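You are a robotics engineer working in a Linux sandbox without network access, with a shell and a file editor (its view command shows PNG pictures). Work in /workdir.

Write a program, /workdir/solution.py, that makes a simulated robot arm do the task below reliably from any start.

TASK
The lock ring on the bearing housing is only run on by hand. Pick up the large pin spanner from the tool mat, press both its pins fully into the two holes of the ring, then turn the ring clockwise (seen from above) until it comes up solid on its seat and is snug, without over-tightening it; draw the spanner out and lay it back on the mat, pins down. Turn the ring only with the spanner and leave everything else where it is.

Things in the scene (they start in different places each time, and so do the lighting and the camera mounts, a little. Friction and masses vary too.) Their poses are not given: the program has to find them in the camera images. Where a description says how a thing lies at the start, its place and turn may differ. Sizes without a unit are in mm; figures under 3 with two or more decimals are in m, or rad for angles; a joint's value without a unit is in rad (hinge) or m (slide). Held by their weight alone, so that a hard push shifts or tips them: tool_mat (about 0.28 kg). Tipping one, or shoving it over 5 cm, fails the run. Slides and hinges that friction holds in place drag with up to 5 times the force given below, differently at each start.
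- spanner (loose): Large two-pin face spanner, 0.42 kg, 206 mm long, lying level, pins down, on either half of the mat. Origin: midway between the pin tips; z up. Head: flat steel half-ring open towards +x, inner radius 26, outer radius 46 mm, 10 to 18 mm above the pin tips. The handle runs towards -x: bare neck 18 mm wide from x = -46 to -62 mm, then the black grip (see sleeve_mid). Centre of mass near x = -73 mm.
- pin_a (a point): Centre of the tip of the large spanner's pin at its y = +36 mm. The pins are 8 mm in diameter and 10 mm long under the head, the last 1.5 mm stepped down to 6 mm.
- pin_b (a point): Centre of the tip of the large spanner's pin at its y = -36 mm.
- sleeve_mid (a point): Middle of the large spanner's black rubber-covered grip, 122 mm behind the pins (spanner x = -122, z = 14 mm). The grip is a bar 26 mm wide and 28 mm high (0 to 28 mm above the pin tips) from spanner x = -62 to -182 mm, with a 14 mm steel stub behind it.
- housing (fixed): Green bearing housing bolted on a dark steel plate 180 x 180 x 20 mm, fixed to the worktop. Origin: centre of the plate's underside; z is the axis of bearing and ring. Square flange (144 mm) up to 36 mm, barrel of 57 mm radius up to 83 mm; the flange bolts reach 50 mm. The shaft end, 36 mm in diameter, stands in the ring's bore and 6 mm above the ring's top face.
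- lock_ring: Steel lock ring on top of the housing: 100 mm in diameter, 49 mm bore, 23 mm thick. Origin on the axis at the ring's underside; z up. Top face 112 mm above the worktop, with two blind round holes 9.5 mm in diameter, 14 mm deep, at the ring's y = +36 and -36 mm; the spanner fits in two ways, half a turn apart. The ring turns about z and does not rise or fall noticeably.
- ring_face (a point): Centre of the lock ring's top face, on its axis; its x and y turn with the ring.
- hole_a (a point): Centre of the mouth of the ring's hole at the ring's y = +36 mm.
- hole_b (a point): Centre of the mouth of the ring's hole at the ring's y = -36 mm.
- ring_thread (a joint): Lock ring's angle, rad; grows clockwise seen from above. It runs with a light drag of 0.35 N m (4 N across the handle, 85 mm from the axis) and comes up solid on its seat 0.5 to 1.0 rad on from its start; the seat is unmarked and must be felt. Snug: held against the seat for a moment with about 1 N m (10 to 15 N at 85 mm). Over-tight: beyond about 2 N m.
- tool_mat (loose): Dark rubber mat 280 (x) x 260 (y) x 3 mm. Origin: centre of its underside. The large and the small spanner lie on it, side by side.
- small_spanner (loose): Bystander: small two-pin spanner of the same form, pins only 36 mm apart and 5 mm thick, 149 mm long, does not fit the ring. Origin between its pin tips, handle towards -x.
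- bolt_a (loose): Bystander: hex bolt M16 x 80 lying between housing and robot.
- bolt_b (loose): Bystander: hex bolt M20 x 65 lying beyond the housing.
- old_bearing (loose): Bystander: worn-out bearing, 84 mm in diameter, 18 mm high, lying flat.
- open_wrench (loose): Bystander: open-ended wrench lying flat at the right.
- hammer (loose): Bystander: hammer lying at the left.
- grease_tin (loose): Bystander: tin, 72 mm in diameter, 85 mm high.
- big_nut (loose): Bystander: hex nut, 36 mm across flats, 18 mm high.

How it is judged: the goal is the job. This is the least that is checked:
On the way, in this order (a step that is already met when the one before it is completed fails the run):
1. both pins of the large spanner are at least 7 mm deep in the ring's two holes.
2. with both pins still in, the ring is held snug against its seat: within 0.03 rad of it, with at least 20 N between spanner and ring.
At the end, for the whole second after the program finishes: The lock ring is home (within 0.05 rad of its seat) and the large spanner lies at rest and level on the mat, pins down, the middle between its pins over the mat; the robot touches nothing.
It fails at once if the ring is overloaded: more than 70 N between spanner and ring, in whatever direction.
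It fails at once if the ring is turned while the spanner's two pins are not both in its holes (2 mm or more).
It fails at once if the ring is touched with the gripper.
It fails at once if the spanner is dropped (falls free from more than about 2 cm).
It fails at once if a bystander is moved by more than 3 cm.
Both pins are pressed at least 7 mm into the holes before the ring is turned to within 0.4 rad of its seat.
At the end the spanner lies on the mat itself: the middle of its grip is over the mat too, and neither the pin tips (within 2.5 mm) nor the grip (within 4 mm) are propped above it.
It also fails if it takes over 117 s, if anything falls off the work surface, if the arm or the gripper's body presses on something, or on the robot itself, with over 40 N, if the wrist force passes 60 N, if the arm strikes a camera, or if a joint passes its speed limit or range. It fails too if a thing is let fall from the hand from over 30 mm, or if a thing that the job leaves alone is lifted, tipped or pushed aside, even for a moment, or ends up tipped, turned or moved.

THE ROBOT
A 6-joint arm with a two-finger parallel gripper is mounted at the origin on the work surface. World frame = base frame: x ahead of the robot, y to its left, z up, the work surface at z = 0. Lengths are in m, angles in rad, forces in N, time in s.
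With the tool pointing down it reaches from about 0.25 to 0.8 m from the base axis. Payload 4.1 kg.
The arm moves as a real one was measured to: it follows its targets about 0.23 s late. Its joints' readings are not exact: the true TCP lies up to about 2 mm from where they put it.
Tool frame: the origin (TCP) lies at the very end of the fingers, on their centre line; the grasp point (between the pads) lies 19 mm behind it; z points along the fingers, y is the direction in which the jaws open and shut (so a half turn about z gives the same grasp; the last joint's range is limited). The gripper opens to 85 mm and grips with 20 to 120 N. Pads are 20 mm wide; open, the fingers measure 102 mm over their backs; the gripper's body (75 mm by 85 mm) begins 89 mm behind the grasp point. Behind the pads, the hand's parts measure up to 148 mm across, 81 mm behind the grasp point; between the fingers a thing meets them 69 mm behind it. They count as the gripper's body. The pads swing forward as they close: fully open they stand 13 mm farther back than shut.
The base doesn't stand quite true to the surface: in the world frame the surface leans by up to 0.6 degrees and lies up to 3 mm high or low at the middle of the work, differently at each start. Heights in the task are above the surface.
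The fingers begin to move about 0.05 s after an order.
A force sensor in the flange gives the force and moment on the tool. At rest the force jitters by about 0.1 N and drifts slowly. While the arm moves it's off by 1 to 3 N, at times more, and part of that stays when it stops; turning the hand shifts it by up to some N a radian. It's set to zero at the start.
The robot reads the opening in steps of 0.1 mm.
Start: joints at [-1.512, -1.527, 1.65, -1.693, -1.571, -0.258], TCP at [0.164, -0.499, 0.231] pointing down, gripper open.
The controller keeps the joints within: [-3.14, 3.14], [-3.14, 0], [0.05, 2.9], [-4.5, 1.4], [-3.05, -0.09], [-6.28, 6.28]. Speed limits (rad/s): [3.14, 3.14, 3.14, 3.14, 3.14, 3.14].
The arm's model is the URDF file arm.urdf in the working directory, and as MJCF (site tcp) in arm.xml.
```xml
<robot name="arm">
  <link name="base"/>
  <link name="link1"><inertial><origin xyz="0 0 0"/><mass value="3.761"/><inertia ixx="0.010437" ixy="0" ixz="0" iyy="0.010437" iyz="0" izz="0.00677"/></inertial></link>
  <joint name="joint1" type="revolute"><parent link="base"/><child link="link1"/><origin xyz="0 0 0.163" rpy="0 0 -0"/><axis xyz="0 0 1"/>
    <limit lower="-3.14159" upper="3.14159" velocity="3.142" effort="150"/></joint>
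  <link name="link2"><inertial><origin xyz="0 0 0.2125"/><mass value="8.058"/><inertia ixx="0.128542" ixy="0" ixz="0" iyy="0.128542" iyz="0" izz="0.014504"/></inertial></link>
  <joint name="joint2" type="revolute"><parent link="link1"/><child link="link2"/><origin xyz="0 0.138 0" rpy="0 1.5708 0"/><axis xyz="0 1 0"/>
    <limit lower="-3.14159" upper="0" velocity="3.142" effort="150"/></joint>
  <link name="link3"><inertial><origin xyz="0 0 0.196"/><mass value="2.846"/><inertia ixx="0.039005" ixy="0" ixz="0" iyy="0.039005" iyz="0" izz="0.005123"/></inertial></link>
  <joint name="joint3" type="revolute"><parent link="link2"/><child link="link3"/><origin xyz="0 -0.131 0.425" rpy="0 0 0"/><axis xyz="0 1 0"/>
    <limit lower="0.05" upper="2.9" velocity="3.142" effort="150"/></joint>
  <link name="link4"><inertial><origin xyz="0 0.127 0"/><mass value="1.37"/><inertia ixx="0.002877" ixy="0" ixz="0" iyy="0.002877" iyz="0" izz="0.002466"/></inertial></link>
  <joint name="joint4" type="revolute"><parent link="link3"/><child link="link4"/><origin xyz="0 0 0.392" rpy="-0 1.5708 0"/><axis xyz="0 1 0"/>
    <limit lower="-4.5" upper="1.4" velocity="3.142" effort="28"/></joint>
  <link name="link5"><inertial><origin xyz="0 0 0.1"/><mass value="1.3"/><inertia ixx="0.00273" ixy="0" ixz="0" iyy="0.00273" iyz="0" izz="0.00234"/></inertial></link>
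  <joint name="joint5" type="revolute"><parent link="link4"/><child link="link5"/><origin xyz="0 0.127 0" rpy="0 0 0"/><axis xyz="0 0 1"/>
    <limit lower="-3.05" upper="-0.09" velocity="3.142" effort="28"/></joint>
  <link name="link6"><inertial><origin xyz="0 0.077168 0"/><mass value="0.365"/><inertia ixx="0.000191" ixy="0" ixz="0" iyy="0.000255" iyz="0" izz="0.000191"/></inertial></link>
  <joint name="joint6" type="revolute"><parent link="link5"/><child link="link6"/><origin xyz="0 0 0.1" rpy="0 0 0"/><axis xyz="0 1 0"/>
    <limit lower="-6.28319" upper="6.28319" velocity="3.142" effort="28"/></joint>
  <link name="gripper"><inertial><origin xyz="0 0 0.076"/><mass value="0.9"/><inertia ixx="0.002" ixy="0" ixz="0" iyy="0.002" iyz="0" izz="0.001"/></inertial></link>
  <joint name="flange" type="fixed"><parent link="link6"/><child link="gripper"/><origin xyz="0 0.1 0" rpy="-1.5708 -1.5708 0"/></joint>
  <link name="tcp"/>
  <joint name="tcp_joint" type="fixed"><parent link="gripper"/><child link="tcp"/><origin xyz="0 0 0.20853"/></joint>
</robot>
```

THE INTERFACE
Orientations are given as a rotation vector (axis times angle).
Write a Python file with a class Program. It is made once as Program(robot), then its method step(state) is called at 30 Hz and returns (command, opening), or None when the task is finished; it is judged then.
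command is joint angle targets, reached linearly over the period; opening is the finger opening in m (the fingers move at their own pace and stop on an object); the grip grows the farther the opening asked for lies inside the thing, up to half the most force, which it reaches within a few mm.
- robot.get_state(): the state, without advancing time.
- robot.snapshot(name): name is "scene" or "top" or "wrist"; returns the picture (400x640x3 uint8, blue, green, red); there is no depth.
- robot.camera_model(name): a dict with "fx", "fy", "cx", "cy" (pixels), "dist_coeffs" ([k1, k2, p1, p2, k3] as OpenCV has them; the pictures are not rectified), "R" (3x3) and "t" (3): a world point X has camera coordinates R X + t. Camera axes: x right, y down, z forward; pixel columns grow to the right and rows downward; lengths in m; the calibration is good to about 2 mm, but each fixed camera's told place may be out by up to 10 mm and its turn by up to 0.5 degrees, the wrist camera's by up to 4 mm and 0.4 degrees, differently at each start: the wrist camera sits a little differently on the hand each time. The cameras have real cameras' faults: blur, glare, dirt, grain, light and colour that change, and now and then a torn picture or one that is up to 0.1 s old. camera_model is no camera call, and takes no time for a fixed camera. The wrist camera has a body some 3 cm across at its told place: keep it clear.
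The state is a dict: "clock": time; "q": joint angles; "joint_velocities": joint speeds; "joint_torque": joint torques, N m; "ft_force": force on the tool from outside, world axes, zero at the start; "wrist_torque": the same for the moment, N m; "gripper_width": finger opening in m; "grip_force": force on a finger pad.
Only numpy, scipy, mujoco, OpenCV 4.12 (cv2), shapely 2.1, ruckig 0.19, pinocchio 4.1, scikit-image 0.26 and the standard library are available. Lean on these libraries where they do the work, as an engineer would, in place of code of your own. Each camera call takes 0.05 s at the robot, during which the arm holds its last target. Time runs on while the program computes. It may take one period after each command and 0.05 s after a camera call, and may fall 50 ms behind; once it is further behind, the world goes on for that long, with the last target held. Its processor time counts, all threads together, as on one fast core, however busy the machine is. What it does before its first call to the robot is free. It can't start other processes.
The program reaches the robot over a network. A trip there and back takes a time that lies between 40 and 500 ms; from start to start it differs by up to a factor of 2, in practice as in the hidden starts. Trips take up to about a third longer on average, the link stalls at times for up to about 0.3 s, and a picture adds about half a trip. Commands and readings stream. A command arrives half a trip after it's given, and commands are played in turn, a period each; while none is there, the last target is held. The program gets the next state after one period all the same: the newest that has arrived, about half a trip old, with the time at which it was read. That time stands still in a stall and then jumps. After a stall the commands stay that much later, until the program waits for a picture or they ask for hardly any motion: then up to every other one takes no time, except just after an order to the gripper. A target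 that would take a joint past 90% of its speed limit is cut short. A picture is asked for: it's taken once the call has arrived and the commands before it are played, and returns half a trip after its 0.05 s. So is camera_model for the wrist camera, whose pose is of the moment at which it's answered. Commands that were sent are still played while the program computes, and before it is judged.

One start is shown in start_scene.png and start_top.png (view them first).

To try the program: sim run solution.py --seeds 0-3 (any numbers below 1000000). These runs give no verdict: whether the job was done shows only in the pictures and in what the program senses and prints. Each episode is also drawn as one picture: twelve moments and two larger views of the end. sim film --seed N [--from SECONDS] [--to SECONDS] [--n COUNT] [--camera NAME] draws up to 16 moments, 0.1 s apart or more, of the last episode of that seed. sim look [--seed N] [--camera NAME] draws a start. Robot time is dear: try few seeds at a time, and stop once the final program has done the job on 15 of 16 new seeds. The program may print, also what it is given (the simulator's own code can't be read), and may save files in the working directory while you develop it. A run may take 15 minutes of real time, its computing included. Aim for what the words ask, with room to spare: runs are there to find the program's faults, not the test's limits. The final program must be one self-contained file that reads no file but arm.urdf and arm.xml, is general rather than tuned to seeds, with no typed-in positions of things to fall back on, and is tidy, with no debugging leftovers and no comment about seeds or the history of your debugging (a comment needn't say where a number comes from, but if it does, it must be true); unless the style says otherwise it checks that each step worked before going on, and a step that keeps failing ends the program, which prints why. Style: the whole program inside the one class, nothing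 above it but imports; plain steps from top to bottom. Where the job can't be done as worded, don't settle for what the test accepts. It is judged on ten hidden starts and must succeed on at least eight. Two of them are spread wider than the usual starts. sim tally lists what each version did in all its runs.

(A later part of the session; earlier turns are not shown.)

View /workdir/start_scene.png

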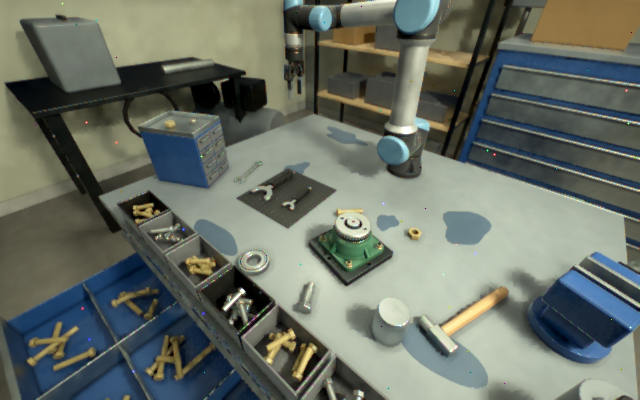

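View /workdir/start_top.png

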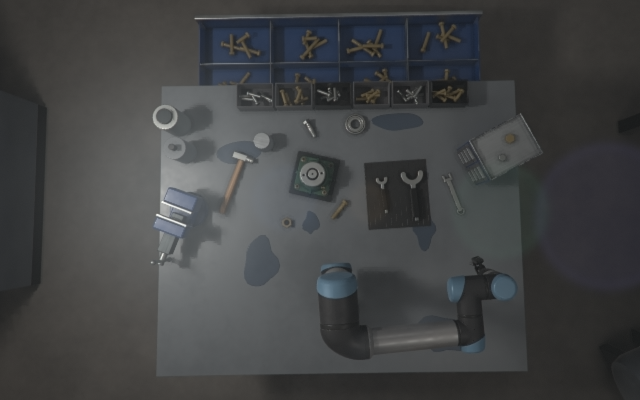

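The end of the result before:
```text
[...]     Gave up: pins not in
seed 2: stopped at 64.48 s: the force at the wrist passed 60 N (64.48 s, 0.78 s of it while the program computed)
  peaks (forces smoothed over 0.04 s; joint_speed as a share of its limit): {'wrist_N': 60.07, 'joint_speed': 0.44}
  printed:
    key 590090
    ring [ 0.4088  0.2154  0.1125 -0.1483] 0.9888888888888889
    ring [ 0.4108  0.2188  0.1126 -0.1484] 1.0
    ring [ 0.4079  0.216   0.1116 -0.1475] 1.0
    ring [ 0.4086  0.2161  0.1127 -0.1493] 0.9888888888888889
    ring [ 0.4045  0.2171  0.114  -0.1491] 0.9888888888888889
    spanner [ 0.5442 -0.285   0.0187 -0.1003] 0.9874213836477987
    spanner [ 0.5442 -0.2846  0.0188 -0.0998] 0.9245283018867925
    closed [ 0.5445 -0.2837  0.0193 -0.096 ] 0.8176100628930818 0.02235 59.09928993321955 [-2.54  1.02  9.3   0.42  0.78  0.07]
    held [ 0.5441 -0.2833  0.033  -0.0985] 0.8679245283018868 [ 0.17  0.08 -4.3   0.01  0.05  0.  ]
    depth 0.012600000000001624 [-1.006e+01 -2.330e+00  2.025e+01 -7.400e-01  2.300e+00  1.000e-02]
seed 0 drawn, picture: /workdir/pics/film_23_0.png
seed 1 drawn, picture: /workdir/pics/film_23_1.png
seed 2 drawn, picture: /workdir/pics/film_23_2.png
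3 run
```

```bash
cd /workdir; cat > show.py <<'E'
import sys,pickle,numpy as np,mujoco,cv2
np.set_printoptions(precision=2,suppress=True,linewidth=200,floatmode='fixed',sign=' ')
m=mujoco.MjModel.from_xml_path('arm.xml');D=mujoco.MjData(m)
def fk(q):
    D.qpos[:]=q;mujoco.mj_kinematics(m,D);return D.site_xpos[0].copy(),D.site_xmat[0].reshape(3,3)@np.diag([1,-1,-1])
L=pickle.load(open(f'd/r_{sys.argv[1]}.pkl','rb'));print(L['marks'],len(L['st']))
M=dict(L['marks'][::-1]);g=lambda s:eval(s,{},M)
for i in range(g(sys.argv[2]),min(g(sys.argv[3]),len(L['st'])),int(sys.argv[4])):
    s=L['st'][i];p,R=fk(s['q']);pc,Rc=fk(s['qc']);F=R.T@(s['ft_force']-s['zero'][:3]);T=R.T@(s['wrist_torque']-s['zero'][3:])
    T=T+np.cross([0,0,.20853],F)
    h=L['hold'][0] if L.get('hold') else np.array([-.078,0,0])
    print(i,f"{s['clock']:.2f} zc {pc[2]*1e3:.2f} yawc {np.arctan2(Rc[1,0],Rc[0,0]):.4f} yaw {np.arctan2(R[1,0],R[0,0]):.4f} e",R.T@(p-pc)*1e3,'F',F,'Mtcp',T,f"tq {-(T[2]+np.cross(h,F)[2]):.2f} w {s['gripper_width']*1e3:.1f} g {s['grip_force']:.0f}")
E
cat > ims.py <<'E'
import sys,pickle,numpy as np,cv2
idx=eval(sys.argv[1]);rows=[]
for k in sys.argv[2:]:
    I=pickle.load(open(f'd/r_{k}.pkl','rb'))['ims'];rows.append(np.hstack([I[i][2] for i in idx]))
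cv2.imwrite('/tmp/m.png',np.vstack(rows))
E
python ims.py -4,-3,-2,-1 478527 206577 590090; python show.py 478527 close-6 lift+50 4;python show.py 478527 insert turn 6; python show.py 478527 turn 9999 12
```

View /tmp/m.png

```text
[('close', 531), ('lift', 589), ('insert', 797), ('turn', 1091)] 1620
525 21.61 zc 11.85 yawc 0.1117 yaw 0.1117 e [-0.01  0.04  1.13] F [-9.78 -3.64 -0.50] Mtcp [ 0.61 -1.73  0.08] tq -0.35 w 60.0 g 0
529 21.73 zc 11.85 yawc 0.1117 yaw 0.1117 e [-0.01  0.01  0.40] F [-9.61 -3.52 -0.41] Mtcp [ 0.61 -1.68  0.08] tq -0.34 w 60.0 g 0
533 21.88 zc 11.85 yawc 0.1117 yaw 0.1117 e [ 0.01  0.00  0.11] F [-0.07 -0.04  0.73] Mtcp [ 0.02 -0.02 -0.00] tq 0.00 w 60.0 g 0
537 22.01 zc 11.85 yawc 0.1117 yaw 0.1116 e [-0.01  0.00  0.03] F [-0.05  0.08  0.46] Mtcp [-0.01 -0.01  0.00] tq 0.00 w 60.0 g 0
541 22.14 zc 11.85 yawc 0.1117 yaw 0.1116 e [ 0.01  0.01  0.02] F [ 0.11  0.06  0.54] Mtcp [-0.01  0.02  0.00] tq 0.00 w 60.0 g 0
545 22.15 zc 11.85 yawc 0.1117 yaw 0.1117 e [ 0.01  0.02 -0.00] F [-0.33  0.19  0.23] Mtcp [-0.04 -0.07 -0.00] tq 0.02 w 59.4 g 0
549 22.38 zc 11.85 yawc 0.1117 yaw 0.1117 e [ 0.01  0.01  0.00] F [-0.04 -0.09  0.39] Mtcp [ 0.03 -0.01  0.00] tq -0.01 w 47.5 g 0
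553 22.52 zc 11.85 yawc 0.1117 yaw 0.1117 e [-0.01  0.01 -0.01] F [-0.16  0.33  0.50] Mtcp [-0.06 -0.04 -0.00] tq 0.03 w 47.5 g 0
557 22.68 zc 11.85 yawc 0.1117 yaw 0.1117 e [-0.00 -0.00  0.00] F [ 0.13  0.06  0.23] Mtcp [-0.01  0.02  0.00] tq 0.00 w 37.3 g 0
561 22.81 zc 11.85 yawc 0.1117 yaw 0.1117 e [-0.00  0.01 -0.01] F [-0.37 -0.02  0.41] Mtcp [ 0.01 -0.08 -0.01] tq 0.00 w 29.2 g 0
565 22.93 zc 11.85 yawc 0.1117 yaw 0.1116 e [ 0.07 -0.30  0.42] F [-3.55  2.82 14.55] Mtcp [ 0.41  0.33 -0.02] tq 0.24 w 22.9 g 47
569 23.06 zc 11.85 yawc 0.1117 yaw 0.1116 e [ 0.13 -0.35  0.55] F [-2.29  1.21  9.54] Mtcp [ 0.27  0.14  0.00] tq 0.10 w 22.2 g 59
573 23.23 zc 11.85 yawc 0.1117 yaw 0.1116 e [ 0.12 -0.37  0.57] F [-2.28  1.60  9.47] Mtcp [ 0.18  0.14 -0.01] tq 0.13 w 22.2 g 59
577 23.34 zc 11.85 yawc 0.1117 yaw 0.1116 e [ 0.12 -0.35  0.54] F [-2.04  1.21  9.39] Mtcp [ 0.26  0.20 -0.00] tq 0.10 w 22.2 g 59
581 23.48 zc 11.85 yawc 0.1117 yaw 0.1116 e [ 0.14 -0.36  0.56] F [-2.13  1.03  9.49] Mtcp [ 0.31  0.17  0.00] tq 0.08 w 22.2 g 59
585 23.62 zc 11.85 yawc 0.1117 yaw 0.1116 e [ 0.15 -0.35  0.56] F [-2.33  1.35  9.44] Mtcp [ 0.24  0.13 -0.00] tq 0.11 w 22.2 g 59
589 23.75 zc 11.85 yawc 0.1117 yaw 0.1116 e [ 0.13 -0.35  0.54] F [-2.49  1.45  9.37] Mtcp [ 0.21  0.10 -0.01] tq 0.12 w 22.2 g 59
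593 24.50 zc 12.55 yawc 0.1117 yaw 0.1116 e [ 0.11 -0.35 -0.16] F [-2.18  1.09  9.43] Mtcp [ 0.29  0.17 -0.01] tq 0.10 w 22.2 g 59
597 24.67 zc 15.00 yawc 0.1117 yaw 0.1116 e [ 0.12 -0.35 -2.59] F [-2.23  1.28  9.37] Mtcp [ 0.25  0.16 -0.01] tq 0.11 w 22.2 g 59
601 24.80 zc 18.83 yawc 0.1117 yaw 0.1116 e [ 0.14 -0.34 -6.42] F [-1.87  1.58  9.24] Mtcp [ 0.15  0.20 -0.00] tq 0.13 w 22.2 g 59
605 24.94 zc 22.83 yawc 0.1117 yaw 0.1116 e [  0.09  -0.28 -10.32] F [ 0.78 -2.02 -0.35] Mtcp [-0.11 -0.04 -0.01] tq -0.15 w 22.0 g 59
609 25.06 zc 25.70 yawc 0.1117 yaw 0.1116 e [ -0.19   0.26 -12.76] F [-0.09 -0.38 -4.78] Mtcp [ 0.08  0.07 -0.00] tq -0.03 w 22.0 g 59
613 25.20 zc 26.79 yawc 0.1117 yaw 0.1116 e [ -0.22   0.31 -11.27] F [-0.34 -0.19 -4.80] Mtcp [ 0.03  0.01  0.00] tq -0.02 w 22.0 g 59
617 25.32 zc 26.85 yawc 0.1117 yaw 0.1116 e [-0.21  0.27 -8.12] F [-0.62  0.30 -4.57] Mtcp [-0.06 -0.05  0.00] tq 0.02 w 22.0 g 59
621 25.44 zc 26.85 yawc 0.1117 yaw 0.1117 e [-0.19  0.28 -5.14] F [-0.21  0.03 -4.93] Mtcp [-0.01  0.02 -0.00] tq 0.00 w 22.0 g 59
625 25.62 zc 26.85 yawc 0.1117 yaw 0.1117 e [-0.18  0.28 -1.88] F [-0.30 -0.49 -4.46] Mtcp [ 0.10 -0.00 -0.00] tq -0.04 w 22.0 g 59
629 25.75 zc 26.85 yawc 0.1117 yaw 0.1117 e [-0.20  0.29 -0.95] F [-0.39 -0.26 -4.08] Mtcp [ 0.05 -0.01 -0.00] tq -0.01 w 22.0 g 59
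633 25.78 zc 26.85 yawc 0.1117 yaw 0.1117 e [-0.21  0.30 -0.82] F [-0.06  0.09 -4.24] Mtcp [-0.03  0.05  0.00] tq 0.00 w 22.0 g 59
637 25.98 zc 26.91 yawc 0.1117 yaw 0.1117 e [-0.19  0.30 -0.52] F [-0.27 -0.08 -4.18] Mtcp [ 0.00  0.01  0.00] tq -0.01 w 22.0 g 59
[('close', 531), ('lift', 589), ('insert', 797), ('turn', 1091)] 1620
797 31.79 zc 129.37 yawc -0.2978 yaw -0.2978 e [-0.28 -0.13 -0.06] F [-0.04  0.03 -0.03] Mtcp [-0.01 -0.01 -0.00] tq 0.00 w 22.0 g 59
803 31.96 zc 128.97 yawc -0.2978 yaw -0.2978 e [-0.28 -0.13  0.12] F [ 0.26 -0.01 -0.08] Mtcp [ 0.01  0.05  0.01] tq -0.01 w 22.0 g 59
809 32.18 zc 128.57 yawc -0.2978 yaw -0.2978 e [-0.28 -0.15  0.46] F [ 0.44 -0.10  0.16] Mtcp [ 0.02  0.08  0.00] tq -0.01 w 22.0 g 59
815 32.40 zc 128.17 yawc -0.2978 yaw -0.2978 e [-0.28 -0.14  0.68] F [ 0.07  0.37  0.01] Mtcp [-0.06  0.00  0.00] tq 0.03 w 22.0 g 59
821 32.61 zc 127.77 yawc -0.2978 yaw -0.2978 e [-0.27 -0.13  0.68] F [ 0.24 -0.29  0.12] Mtcp [ 0.04  0.05  0.00] tq -0.03 w 22.0 g 59
827 32.81 zc 127.37 yawc -0.2978 yaw -0.2978 e [-0.29 -0.14  0.62] F [-0.02 -0.00  0.23] Mtcp [-0.01 -0.01 -0.00] tq 0.00 w 22.0 g 59
833 33.01 zc 126.97 yawc -0.2978 yaw -0.2978 e [-0.28 -0.13  0.60] F [-0.47 -0.32  0.29] Mtcp [ 0.07 -0.09  0.00] tq -0.03 w 22.0 g 59
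839 33.18 zc 126.57 yawc -0.2978 yaw -0.2978 e [-0.29 -0.16  0.64] F [-0.04  0.21  0.61] Mtcp [-0.05 -0.01 -0.00] tq 0.02 w 22.0 g 59
845 33.41 zc 126.17 yawc -0.2978 yaw -0.2978 e [-0.28 -0.15  0.58] F [ 0.39  0.15  0.09] Mtcp [-0.03  0.08  0.01] tq 0.01 w 22.0 g 59
851 33.61 zc 125.77 yawc -0.2978 yaw -0.2978 e [-0.29 -0.15  0.58] F [ 0.14  0.06  0.18] Mtcp [-0.01  0.03  0.00] tq 0.00 w 22.0 g 59
857 33.81 zc 125.37 yawc -0.2978 yaw -0.2978 e [-0.28 -0.14  0.61] F [ 0.16  0.20  0.09] Mtcp [-0.03  0.04 -0.00] tq 0.02 w 22.0 g 59
863 34.01 zc 124.97 yawc -0.2978 yaw -0.2978 e [-0.28 -0.15  0.62] F [ 0.24 -0.28  0.03] Mtcp [ 0.06  0.04  0.01] tq -0.03 w 22.0 g 59
869 34.21 zc 124.57 yawc -0.2978 yaw -0.2978 e [-0.30 -0.13  0.59] F [-0.04 -0.07  0.14] Mtcp [ 0.01 -0.01  0.00] tq -0.01 w 22.0 g 59
875 34.39 zc 124.17 yawc -0.2978 yaw -0.2977 e [-0.28 -0.14  0.66] F [ 0.15 -0.16  0.03] Mtcp [ 0.03  0.03  0.00] tq -0.01 w 22.0 g 59
881 34.58 zc 123.77 yawc -0.2978 yaw -0.2978 e [-0.30 -0.14  0.69] F [ 0.39 -0.41  0.18] Mtcp [ 0.08  0.08 -0.00] tq -0.03 w 22.0 g 59
887 34.79 zc 123.37 yawc -0.2978 yaw -0.2978 e [-0.28 -0.13  0.73] F [ 0.11  0.27  0.34] Mtcp [-0.05  0.01  0.00] tq 0.02 w 22.0 g 59
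893 35.01 zc 122.97 yawc -0.2978 yaw -0.2978 e [-0.29 -0.13  0.65] F [ 0.38  0.02 -0.17] Mtcp [ 0.00  0.07 -0.00] tq 0.01 w 22.0 g 59
899 35.21 zc 122.57 yawc -0.2978 yaw -0.2978 e [-0.26 -0.16  0.65] F [ 0.04  0.16 -0.13] Mtcp [-0.03  0.00  0.00] tq 0.01 w 22.0 g 59
905 35.39 zc 122.17 yawc -0.2978 yaw -0.2978 e [-0.28 -0.15  0.66] F [ 0.16 -0.13 -0.27] Mtcp [ 0.03  0.02  0.00] tq -0.01 w 22.0 g 59
911 35.61 zc 121.77 yawc -0.2978 yaw -0.2977 e [-0.28 -0.14  0.60] F [ 0.10 -0.47 -0.25] Mtcp [ 0.08  0.01  0.00] tq -0.04 w 22.0 g 59
917 35.81 zc 121.37 yawc -0.2978 yaw -0.2978 e [-0.28 -0.14  0.60] F [ 0.11 -0.02 -0.02] Mtcp [-0.00  0.03  0.00] tq -0.01 w 22.0 g 59
923 35.98 zc 120.97 yawc -0.2978 yaw -0.2978 e [-0.29 -0.16  0.64] F [ 0.05 -0.60  0.16] Mtcp [ 0.11  0.01 -0.00] tq -0.05 w 22.0 g 59
929 36.20 zc 120.57 yawc -0.2978 yaw -0.2978 e [-0.29 -0.16  0.61] F [ 0.23 -0.38  0.47] Mtcp [ 0.08  0.04 -0.00] tq -0.03 w 22.0 g 59
935 36.36 zc 120.17 yawc -0.2978 yaw -0.2978 e [-0.27 -0.14  0.72] F [-0.00  0.02 -0.11] Mtcp [-0.01  0.01 -0.00] tq 0.01 w 22.0 g 59
941 36.58 zc 119.77 yawc -0.2978 yaw -0.2977 e [-0.29 -0.13  0.69] F [-0.13  0.07 -0.02] Mtcp [-0.01 -0.02 -0.00] tq 0.01 w 22.0 g 59
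947 36.80 zc 119.37 yawc -0.2978 yaw -0.2978 e [-0.27 -0.15  0.68] F [-0.16  0.03  0.20] Mtcp [-0.00 -0.02  0.01] tq -0.00 w 22.0 g 59
953 37.01 zc 118.97 yawc -0.2978 yaw -0.2978 e [-0.29 -0.15  0.60] F [ 0.27  0.22 -0.09] Mtcp [-0.05  0.06  0.01] tq 0.01 w 22.0 g 59
959 37.15 zc 118.57 yawc -0.2978 yaw -0.2977 e [-0.29 -0.14  0.71] F [ 0.06 -0.17  0.31] Mtcp [ 0.04  0.01  0.01] tq -0.02 w 22.0 g 59
965 37.33 zc 118.17 yawc -0.2978 yaw -0.2978 e [-0.30 -0.13  0.74] F [ 0.11 -0.23  0.11] Mtcp [ 0.04  0.02 -0.00] tq -0.01 w 22.0 g 59
971 37.59 zc 117.77 yawc -0.2978 yaw -0.2978 e [-0.30 -0.13  0.64] F [ 0.55 -0.40  0.18] Mtcp [ 0.07  0.10 -0.00] tq -0.03 w 22.0 g 59
977 37.80 zc 117.37 yawc -0.2978 yaw -0.2977 e [-0.30 -0.14  0.66] F [ 0.07 -0.26  0.06] Mtcp [ 0.05  0.01 -0.01] tq -0.01 w 22.0 g 59
983 38.00 zc 116.97 yawc -0.2978 yaw -0.2977 e [-0.29 -0.13  0.65] F [ 0.26 -0.10  0.08] Mtcp [ 0.01  0.06 -0.00] tq -0.01 w 22.0 g 59
989 38.19 zc 116.57 yawc -0.2978 yaw -0.2977 e [-0.30 -0.13  0.64] F [ 0.42 -0.52  0.01] Mtcp [ 0.10  0.08 -0.00] tq -0.04 w 22.0 g 59
995 38.39 zc 116.17 yawc -0.2978 yaw -0.2978 e [-0.30 -0.15  0.62] F [ 0.56 -0.20  0.00] Mtcp [ 0.04  0.10 -0.00] tq -0.01 w 22.0 g 59
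1001 38.61 zc 115.77 yawc -0.2978 yaw -0.2978 e [-0.28 -0.16  0.59] F [ 0.29 -0.12 -0.15] Mtcp [ 0.02  0.05  0.00] tq -0.01 w 22.0 g 59
1007 38.78 zc 115.37 yawc -0.2978 yaw -0.2977 e [-0.30 -0.14  0.64] F [ 0.55 -0.12 -0.08] Mtcp [ 0.02  0.10  0.00] tq -0.01 w 22.0 g 59
1013 38.98 zc 114.97 yawc -0.2978 yaw -0.2978 e [-0.28 -0.15  0.66] F [ 0.22  0.18  0.13] Mtcp [-0.03  0.02 -0.00] tq 0.02 w 22.0 g 59
1019 39.20 zc 114.57 yawc -0.2978 yaw -0.2977 e [-0.23 -0.08  0.77] F [-0.37  0.24  0.94] Mtcp [-0.02 -0.13 -0.00] tq 0.02 w 22.0 g 59
1025 39.38 zc 114.17 yawc -0.2978 yaw -0.2978 e [-0.16 -0.08  0.89] F [-0.52  0.29  2.22] Mtcp [-0.01 -0.19  0.00] tq 0.02 w 22.0 g 59
1031 39.57 zc 113.77 yawc -0.2978 yaw -0.2978 e [-0.09 -0.05  0.96] F [-0.56  0.15  2.81] Mtcp [ 0.04 -0.23  0.00] tq 0.01 w 22.0 g 60
1037 39.81 zc 113.64 yawc -0.2978 yaw -0.2977 e [ 0.04  0.03  0.86] F [-1.35 -0.42  7.29] Mtcp [ 0.04 -0.15 -0.01] tq -0.02 w 22.0 g 60
1043 39.98 zc 113.64 yawc -0.2978 yaw -0.2978 e [ 0.09  0.10  0.71] F [-2.47 -0.45 10.03] Mtcp [-0.08 -0.12 -0.06] tq 0.03 w 22.0 g 60
1049 40.20 zc 113.64 yawc -0.2978 yaw -0.2977 e [ 0.11  0.16  0.56] F [-3.54 -0.62 12.35] Mtcp [-0.17 -0.09 -0.11] tq 0.06 w 22.0 g 60
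1055 40.41 zc 113.65 yawc -0.2978 yaw -0.2977 e [ 0.13  0.16  0.54] F [-4.00 -0.94 12.68] Mtcp [-0.13 -0.12 -0.12] tq 0.05 w 22.0 g 60
1061 41.10 zc 114.95 yawc -0.2978 yaw -0.2977 e [ 0.13  0.16 -0.78] F [-3.96 -1.06 12.92] Mtcp [-0.11 -0.09 -0.11] tq 0.03 w 22.0 g 60
1067 41.23 zc 115.64 yawc -0.2978 yaw -0.2978 e [ 0.13  0.16 -1.46] F [-3.81 -0.89 12.95] Mtcp [-0.14 -0.07 -0.11] tq 0.05 w 22.0 g 60
1073 41.48 zc 115.64 yawc -0.2978 yaw -0.2978 e [ 0.11  0.12 -1.17] F [-0.51  0.95  6.14] Mtcp [-0.11 -0.21 -0.08] tq 0.15 w 22.0 g 60
1079 41.66 zc 115.64 yawc -0.2978 yaw -0.2978 e [-0.06 -0.05 -0.73] F [ 0.22  0.84  1.33] Mtcp [-0.07 -0.18 -0.00] tq 0.07 w 22.0 g 59
1085 41.83 zc 115.64 yawc -0.2978 yaw -0.2978 e [-0.15 -0.09 -0.42] F [ 0.14  0.29  0.84] Mtcp [ 0.01 -0.12  0.00] tq 0.02 w 22.0 g 59
[('close', 531), ('lift', 589), ('insert', 797), ('turn', 1091)] 1620
1091 42.08 zc 115.64 yawc -0.3011 yaw -0.2978 e [-0.18 -0.36 -0.32] F [-0.02  0.52  0.44] Mtcp [-0.05 -0.13  0.00] tq 0.04 w 22.0 g 59
1103 42.48 zc 115.64 yawc -0.3411 yaw -0.2980 e [-0.22 -3.49 -0.33] F [ 0.52  0.16  0.34] Mtcp [ 0.03  0.00  0.01] tq 0.01 w 22.0 g 59
1115 42.90 zc 115.64 yawc -0.3811 yaw -0.3253 e [-0.27 -4.47 -0.33] F [-0.11  0.57  0.42] Mtcp [-0.07 -0.06  0.01] tq 0.03 w 22.0 g 59
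1127 43.30 zc 115.64 yawc -0.4211 yaw -0.3644 e [-0.25 -5.00 -0.45] F [ 0.10 -4.72  1.70] Mtcp [-0.35  0.04  0.61] tq -0.98 w 22.0 g 60
1139 43.68 zc 115.64 yawc -0.4611 yaw -0.4026 e [-0.25 -5.02 -0.42] F [-0.36 -3.53  1.33] Mtcp [-0.35 -0.11  0.68] tq -0.95 w 22.0 g 60
1151 44.09 zc 115.64 yawc -0.5011 yaw -0.4433 e [-0.27 -4.86 -0.41] F [ 0.38 -2.15  0.55] Mtcp [-0.34  0.00  0.75] tq -0.92 w 22.0 g 60
1163 44.47 zc 115.64 yawc -0.5411 yaw -0.4771 e [-0.31 -5.29 -0.41] F [ 0.41 -1.04  0.65] Mtcp [-0.33  0.00  0.81] tq -0.90 w 22.0 g 60
1175 44.88 zc 115.64 yawc -0.5811 yaw -0.5180 e [-0.30 -5.07 -0.34] F [ 0.88  0.28  0.62] Mtcp [-0.32  0.11  0.89] tq -0.87 w 22.0 g 60
1187 45.30 zc 115.64 yawc -0.6211 yaw -0.5596 e [-0.33 -4.88 -0.35] F [ 0.05  1.26  0.44] Mtcp [-0.23 -0.01  0.97] tq -0.87 w 22.0 g 60
1199 45.67 zc 115.64 yawc -0.6611 yaw -0.5970 e [-0.35 -5.00 -0.31] F [ 0.22  2.32  0.91] Mtcp [-0.18  0.07  1.03] tq -0.85 w 22.0 g 60
1211 46.03 zc 115.64 yawc -0.7011 yaw -0.6327 e [-0.42 -5.24 -0.29] F [ 0.32  3.30  0.58] Mtcp [-0.16  0.17  1.09] tq -0.83 w 22.0 g 60
1223 46.50 zc 115.64 yawc -0.7411 yaw -0.6792 e [-0.45 -4.63 -0.25] F [-0.50  4.43  0.15] Mtcp [-0.11  0.12  1.17] tq -0.82 w 22.0 g 61
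1235 46.91 zc 115.64 yawc -0.7586 yaw -0.7199 e [-0.44 -2.74 -0.23] F [-0.92  6.10  0.96] Mtcp [-0.21  0.17  1.23] tq -0.75 w 22.0 g 61
1247 47.30 zc 115.64 yawc -0.7686 yaw -0.7501 e [-0.49 -1.08 -0.20] F [-1.22  6.86  1.14] Mtcp [-0.16  0.22  1.27] tq -0.73 w 22.0 g 61
1259 47.67 zc 115.64 yawc -0.7786 yaw -0.7610 e [-0.49 -1.00 -0.19] F [-0.68  6.89  0.72] Mtcp [-0.11  0.35  1.28] tq -0.74 w 22.0 g 61
1271 48.10 zc 115.64 yawc -0.7886 yaw -0.7718 e [-0.52 -0.90 -0.17] F [-0.86  7.47  0.55] Mtcp [-0.17  0.35  1.30] tq -0.71 w 22.0 g 61
1283 48.48 zc 115.64 yawc -0.7986 yaw -0.7812 e [-0.51 -0.93 -0.15] F [-0.98  7.75  0.80] Mtcp [-0.16  0.37  1.32] tq -0.71 w 22.0 g 61
1295 48.87 zc 115.64 yawc -0.8086 yaw -0.7909 e [-0.56 -0.92 -0.14] F [-1.18  8.27  1.21] Mtcp [-0.19  0.38  1.34] tq -0.69 w 22.0 g 61
1307 49.27 zc 115.64 yawc -0.8186 yaw -0.8011 e [-0.56 -0.91 -0.17] F [-1.75  8.18  0.95] Mtcp [-0.12  0.31  1.35] tq -0.71 w 22.0 g 61
1319 49.62 zc 115.64 yawc -0.8286 yaw -0.8098 e [-0.58 -0.96 -0.13] F [-1.51  8.61  0.49] Mtcp [-0.17  0.39  1.36] tq -0.69 w 22.0 g 61
1331 50.09 zc 115.64 yawc -0.8386 yaw -0.8215 e [-0.60 -0.83 -0.13] F [-1.58  9.29  0.55] Mtcp [-0.23  0.43  1.39] tq -0.66 w 22.0 g 61
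1343 50.48 zc 115.64 yawc -0.8486 yaw -0.8312 e [-0.63 -0.83 -0.13] F [-2.12  9.09  0.75] Mtcp [-0.17  0.39  1.39] tq -0.68 w 22.0 g 61
1355 50.85 zc 115.64 yawc -0.8586 yaw -0.8404 e [-0.64 -0.88 -0.13] F [-2.36  9.12  0.95] Mtcp [-0.13  0.39  1.40] tq -0.69 w 22.0 g 61
1367 51.29 zc 115.64 yawc -0.8686 yaw -0.8512 e [-0.67 -0.78 -0.10] F [-2.90  9.61  1.14] Mtcp [-0.16  0.33  1.43] tq -0.67 w 22.0 g 61
1379 51.66 zc 115.64 yawc -0.8786 yaw -0.8603 e [-0.69 -0.85 -0.10] F [-2.45  9.86  0.63] Mtcp [-0.16  0.47  1.43] tq -0.66 w 22.0 g 61
1391 52.08 zc 115.64 yawc -0.8886 yaw -0.8707 e [-0.70 -0.80 -0.11] F [-2.81  9.73  0.56] Mtcp [-0.09  0.45  1.44] tq -0.67 w 22.0 g 61
1403 52.50 zc 115.64 yawc -0.8986 yaw -0.8812 e [-0.75 -0.72 -0.07] F [-2.62 10.05  0.51] Mtcp [-0.10  0.54  1.45] tq -0.67 w 22.0 g 61
1415 52.88 zc 115.64 yawc -0.9086 yaw -0.8908 e [-0.75 -0.75 -0.06] F [-2.87 10.59  1.12] Mtcp [-0.14  0.55  1.47] tq -0.64 w 22.0 g 62
1427 53.30 zc 115.64 yawc -0.9186 yaw -0.9012 e [-0.76 -0.70 -0.04] F [-3.11 11.01  1.11] Mtcp [-0.16  0.56  1.49] tq -0.63 w 22.0 g 62
1439 53.70 zc 115.64 yawc -0.9286 yaw -0.9112 e [-0.80 -0.70 -0.06] F [-3.43 10.84  0.81] Mtcp [-0.12  0.55  1.49] tq -0.64 w 22.0 g 62
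1451 54.04 zc 115.64 yawc -0.9386 yaw -0.9197 e [-0.82 -0.79 -0.04] F [-3.67 10.92  1.31] Mtcp [-0.06  0.55  1.52] tq -0.66 w 22.0 g 62
1463 54.45 zc 115.64 yawc -0.9486 yaw -0.9299 e [-0.84 -0.74 -0.02] F [-4.20 11.94  1.50] Mtcp [-0.19  0.52  1.54] tq -0.60 w 22.0 g 62
1475 54.89 zc 115.64 yawc -0.9586 yaw -0.9409 e [-0.89 -0.67 -0.02] F [-4.40 11.89  1.12] Mtcp [-0.13  0.55  1.55] tq -0.61 w 22.0 g 62
1487 55.30 zc 115.64 yawc -0.9686 yaw -0.9510 e [-0.92 -0.62  0.01] F [-4.33 11.93  0.95] Mtcp [-0.09  0.63  1.57] tq -0.63 w 22.0 g 62
1499 55.70 zc 115.64 yawc -0.9786 yaw -0.9610 e [-0.93 -0.76 -0.06] F [-4.43 10.20  1.29] Mtcp [-0.25  0.63  1.67] tq -0.87 w 22.0 g 62
1511 56.02 zc 115.64 yawc -0.9886 yaw -0.9689 e [-0.97 -1.26 -0.22] F [-4.36  6.37  1.69] Mtcp [-0.55  0.64  1.94] tq -1.44 w 22.0 g 63
1523 56.47 zc 115.64 yawc -0.9986 yaw -0.9796 e [-1.01 -1.71 -0.47] F [-4.34  0.83  2.46] Mtcp [-0.90  0.59  2.24] tq -2.17 w 22.0 g 65
1535 56.89 zc 115.64 yawc -1.0086 yaw -0.9900 e [-1.05 -2.14 -0.60] F [-5.41 -5.25  4.93] Mtcp [-1.33  0.42  2.48] tq -2.88 w 22.0 g 67
1547 57.25 zc 115.64 yawc -1.0186 yaw -1.0010 e [-0.32 -2.75 -0.64] F [ -1.43 -11.24   7.75] Mtcp [-2.03  0.02  0.99] tq -1.86 w 22.0 g 67
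1559 57.62 zc 115.64 yawc -1.0286 yaw -1.0101 e [-0.34 -3.18 -0.69] F [ -1.05 -16.63  10.04] Mtcp [-2.43  0.07  1.27] tq -2.56 w 22.0 g 69
1571 58.11 zc 115.64 yawc -1.0386 yaw -1.0218 e [-0.32 -3.54 -0.76] F [ -1.15 -23.09  13.81] Mtcp [-3.11 -0.01  1.63] tq -3.43 w 22.0 g 72
1583 58.50 zc 115.64 yawc -1.0486 yaw -1.0315 e [-0.27 -4.00 -0.80] F [ -0.58 -29.18  17.00] Mtcp [-3.58 -0.03  1.84] tq -4.12 w 22.0 g 75
1595 58.90 zc 115.64 yawc -1.0586 yaw -1.0413 e [-0.24 -4.44 -0.90] F [ -0.88 -34.37  19.44] Mtcp [-4.13 -0.19  2.13] tq -4.82 w 22.0 g 77
1607 59.30 zc 115.64 yawc -1.0686 yaw -1.0510 e [-0.19 -4.89 -0.92] F [  0.31 -40.54  22.47] Mtcp [-4.68 -0.17  2.33] tq -5.49 w 22.0 g 80
1619 59.70 zc 115.64 yawc -1.0786 yaw -1.0608 e [-0.17 -5.33 -1.04] F [  1.09 -45.96  25.26] Mtcp [-5.19 -0.17  2.62] tq -6.21 w 22.0 g 83
```

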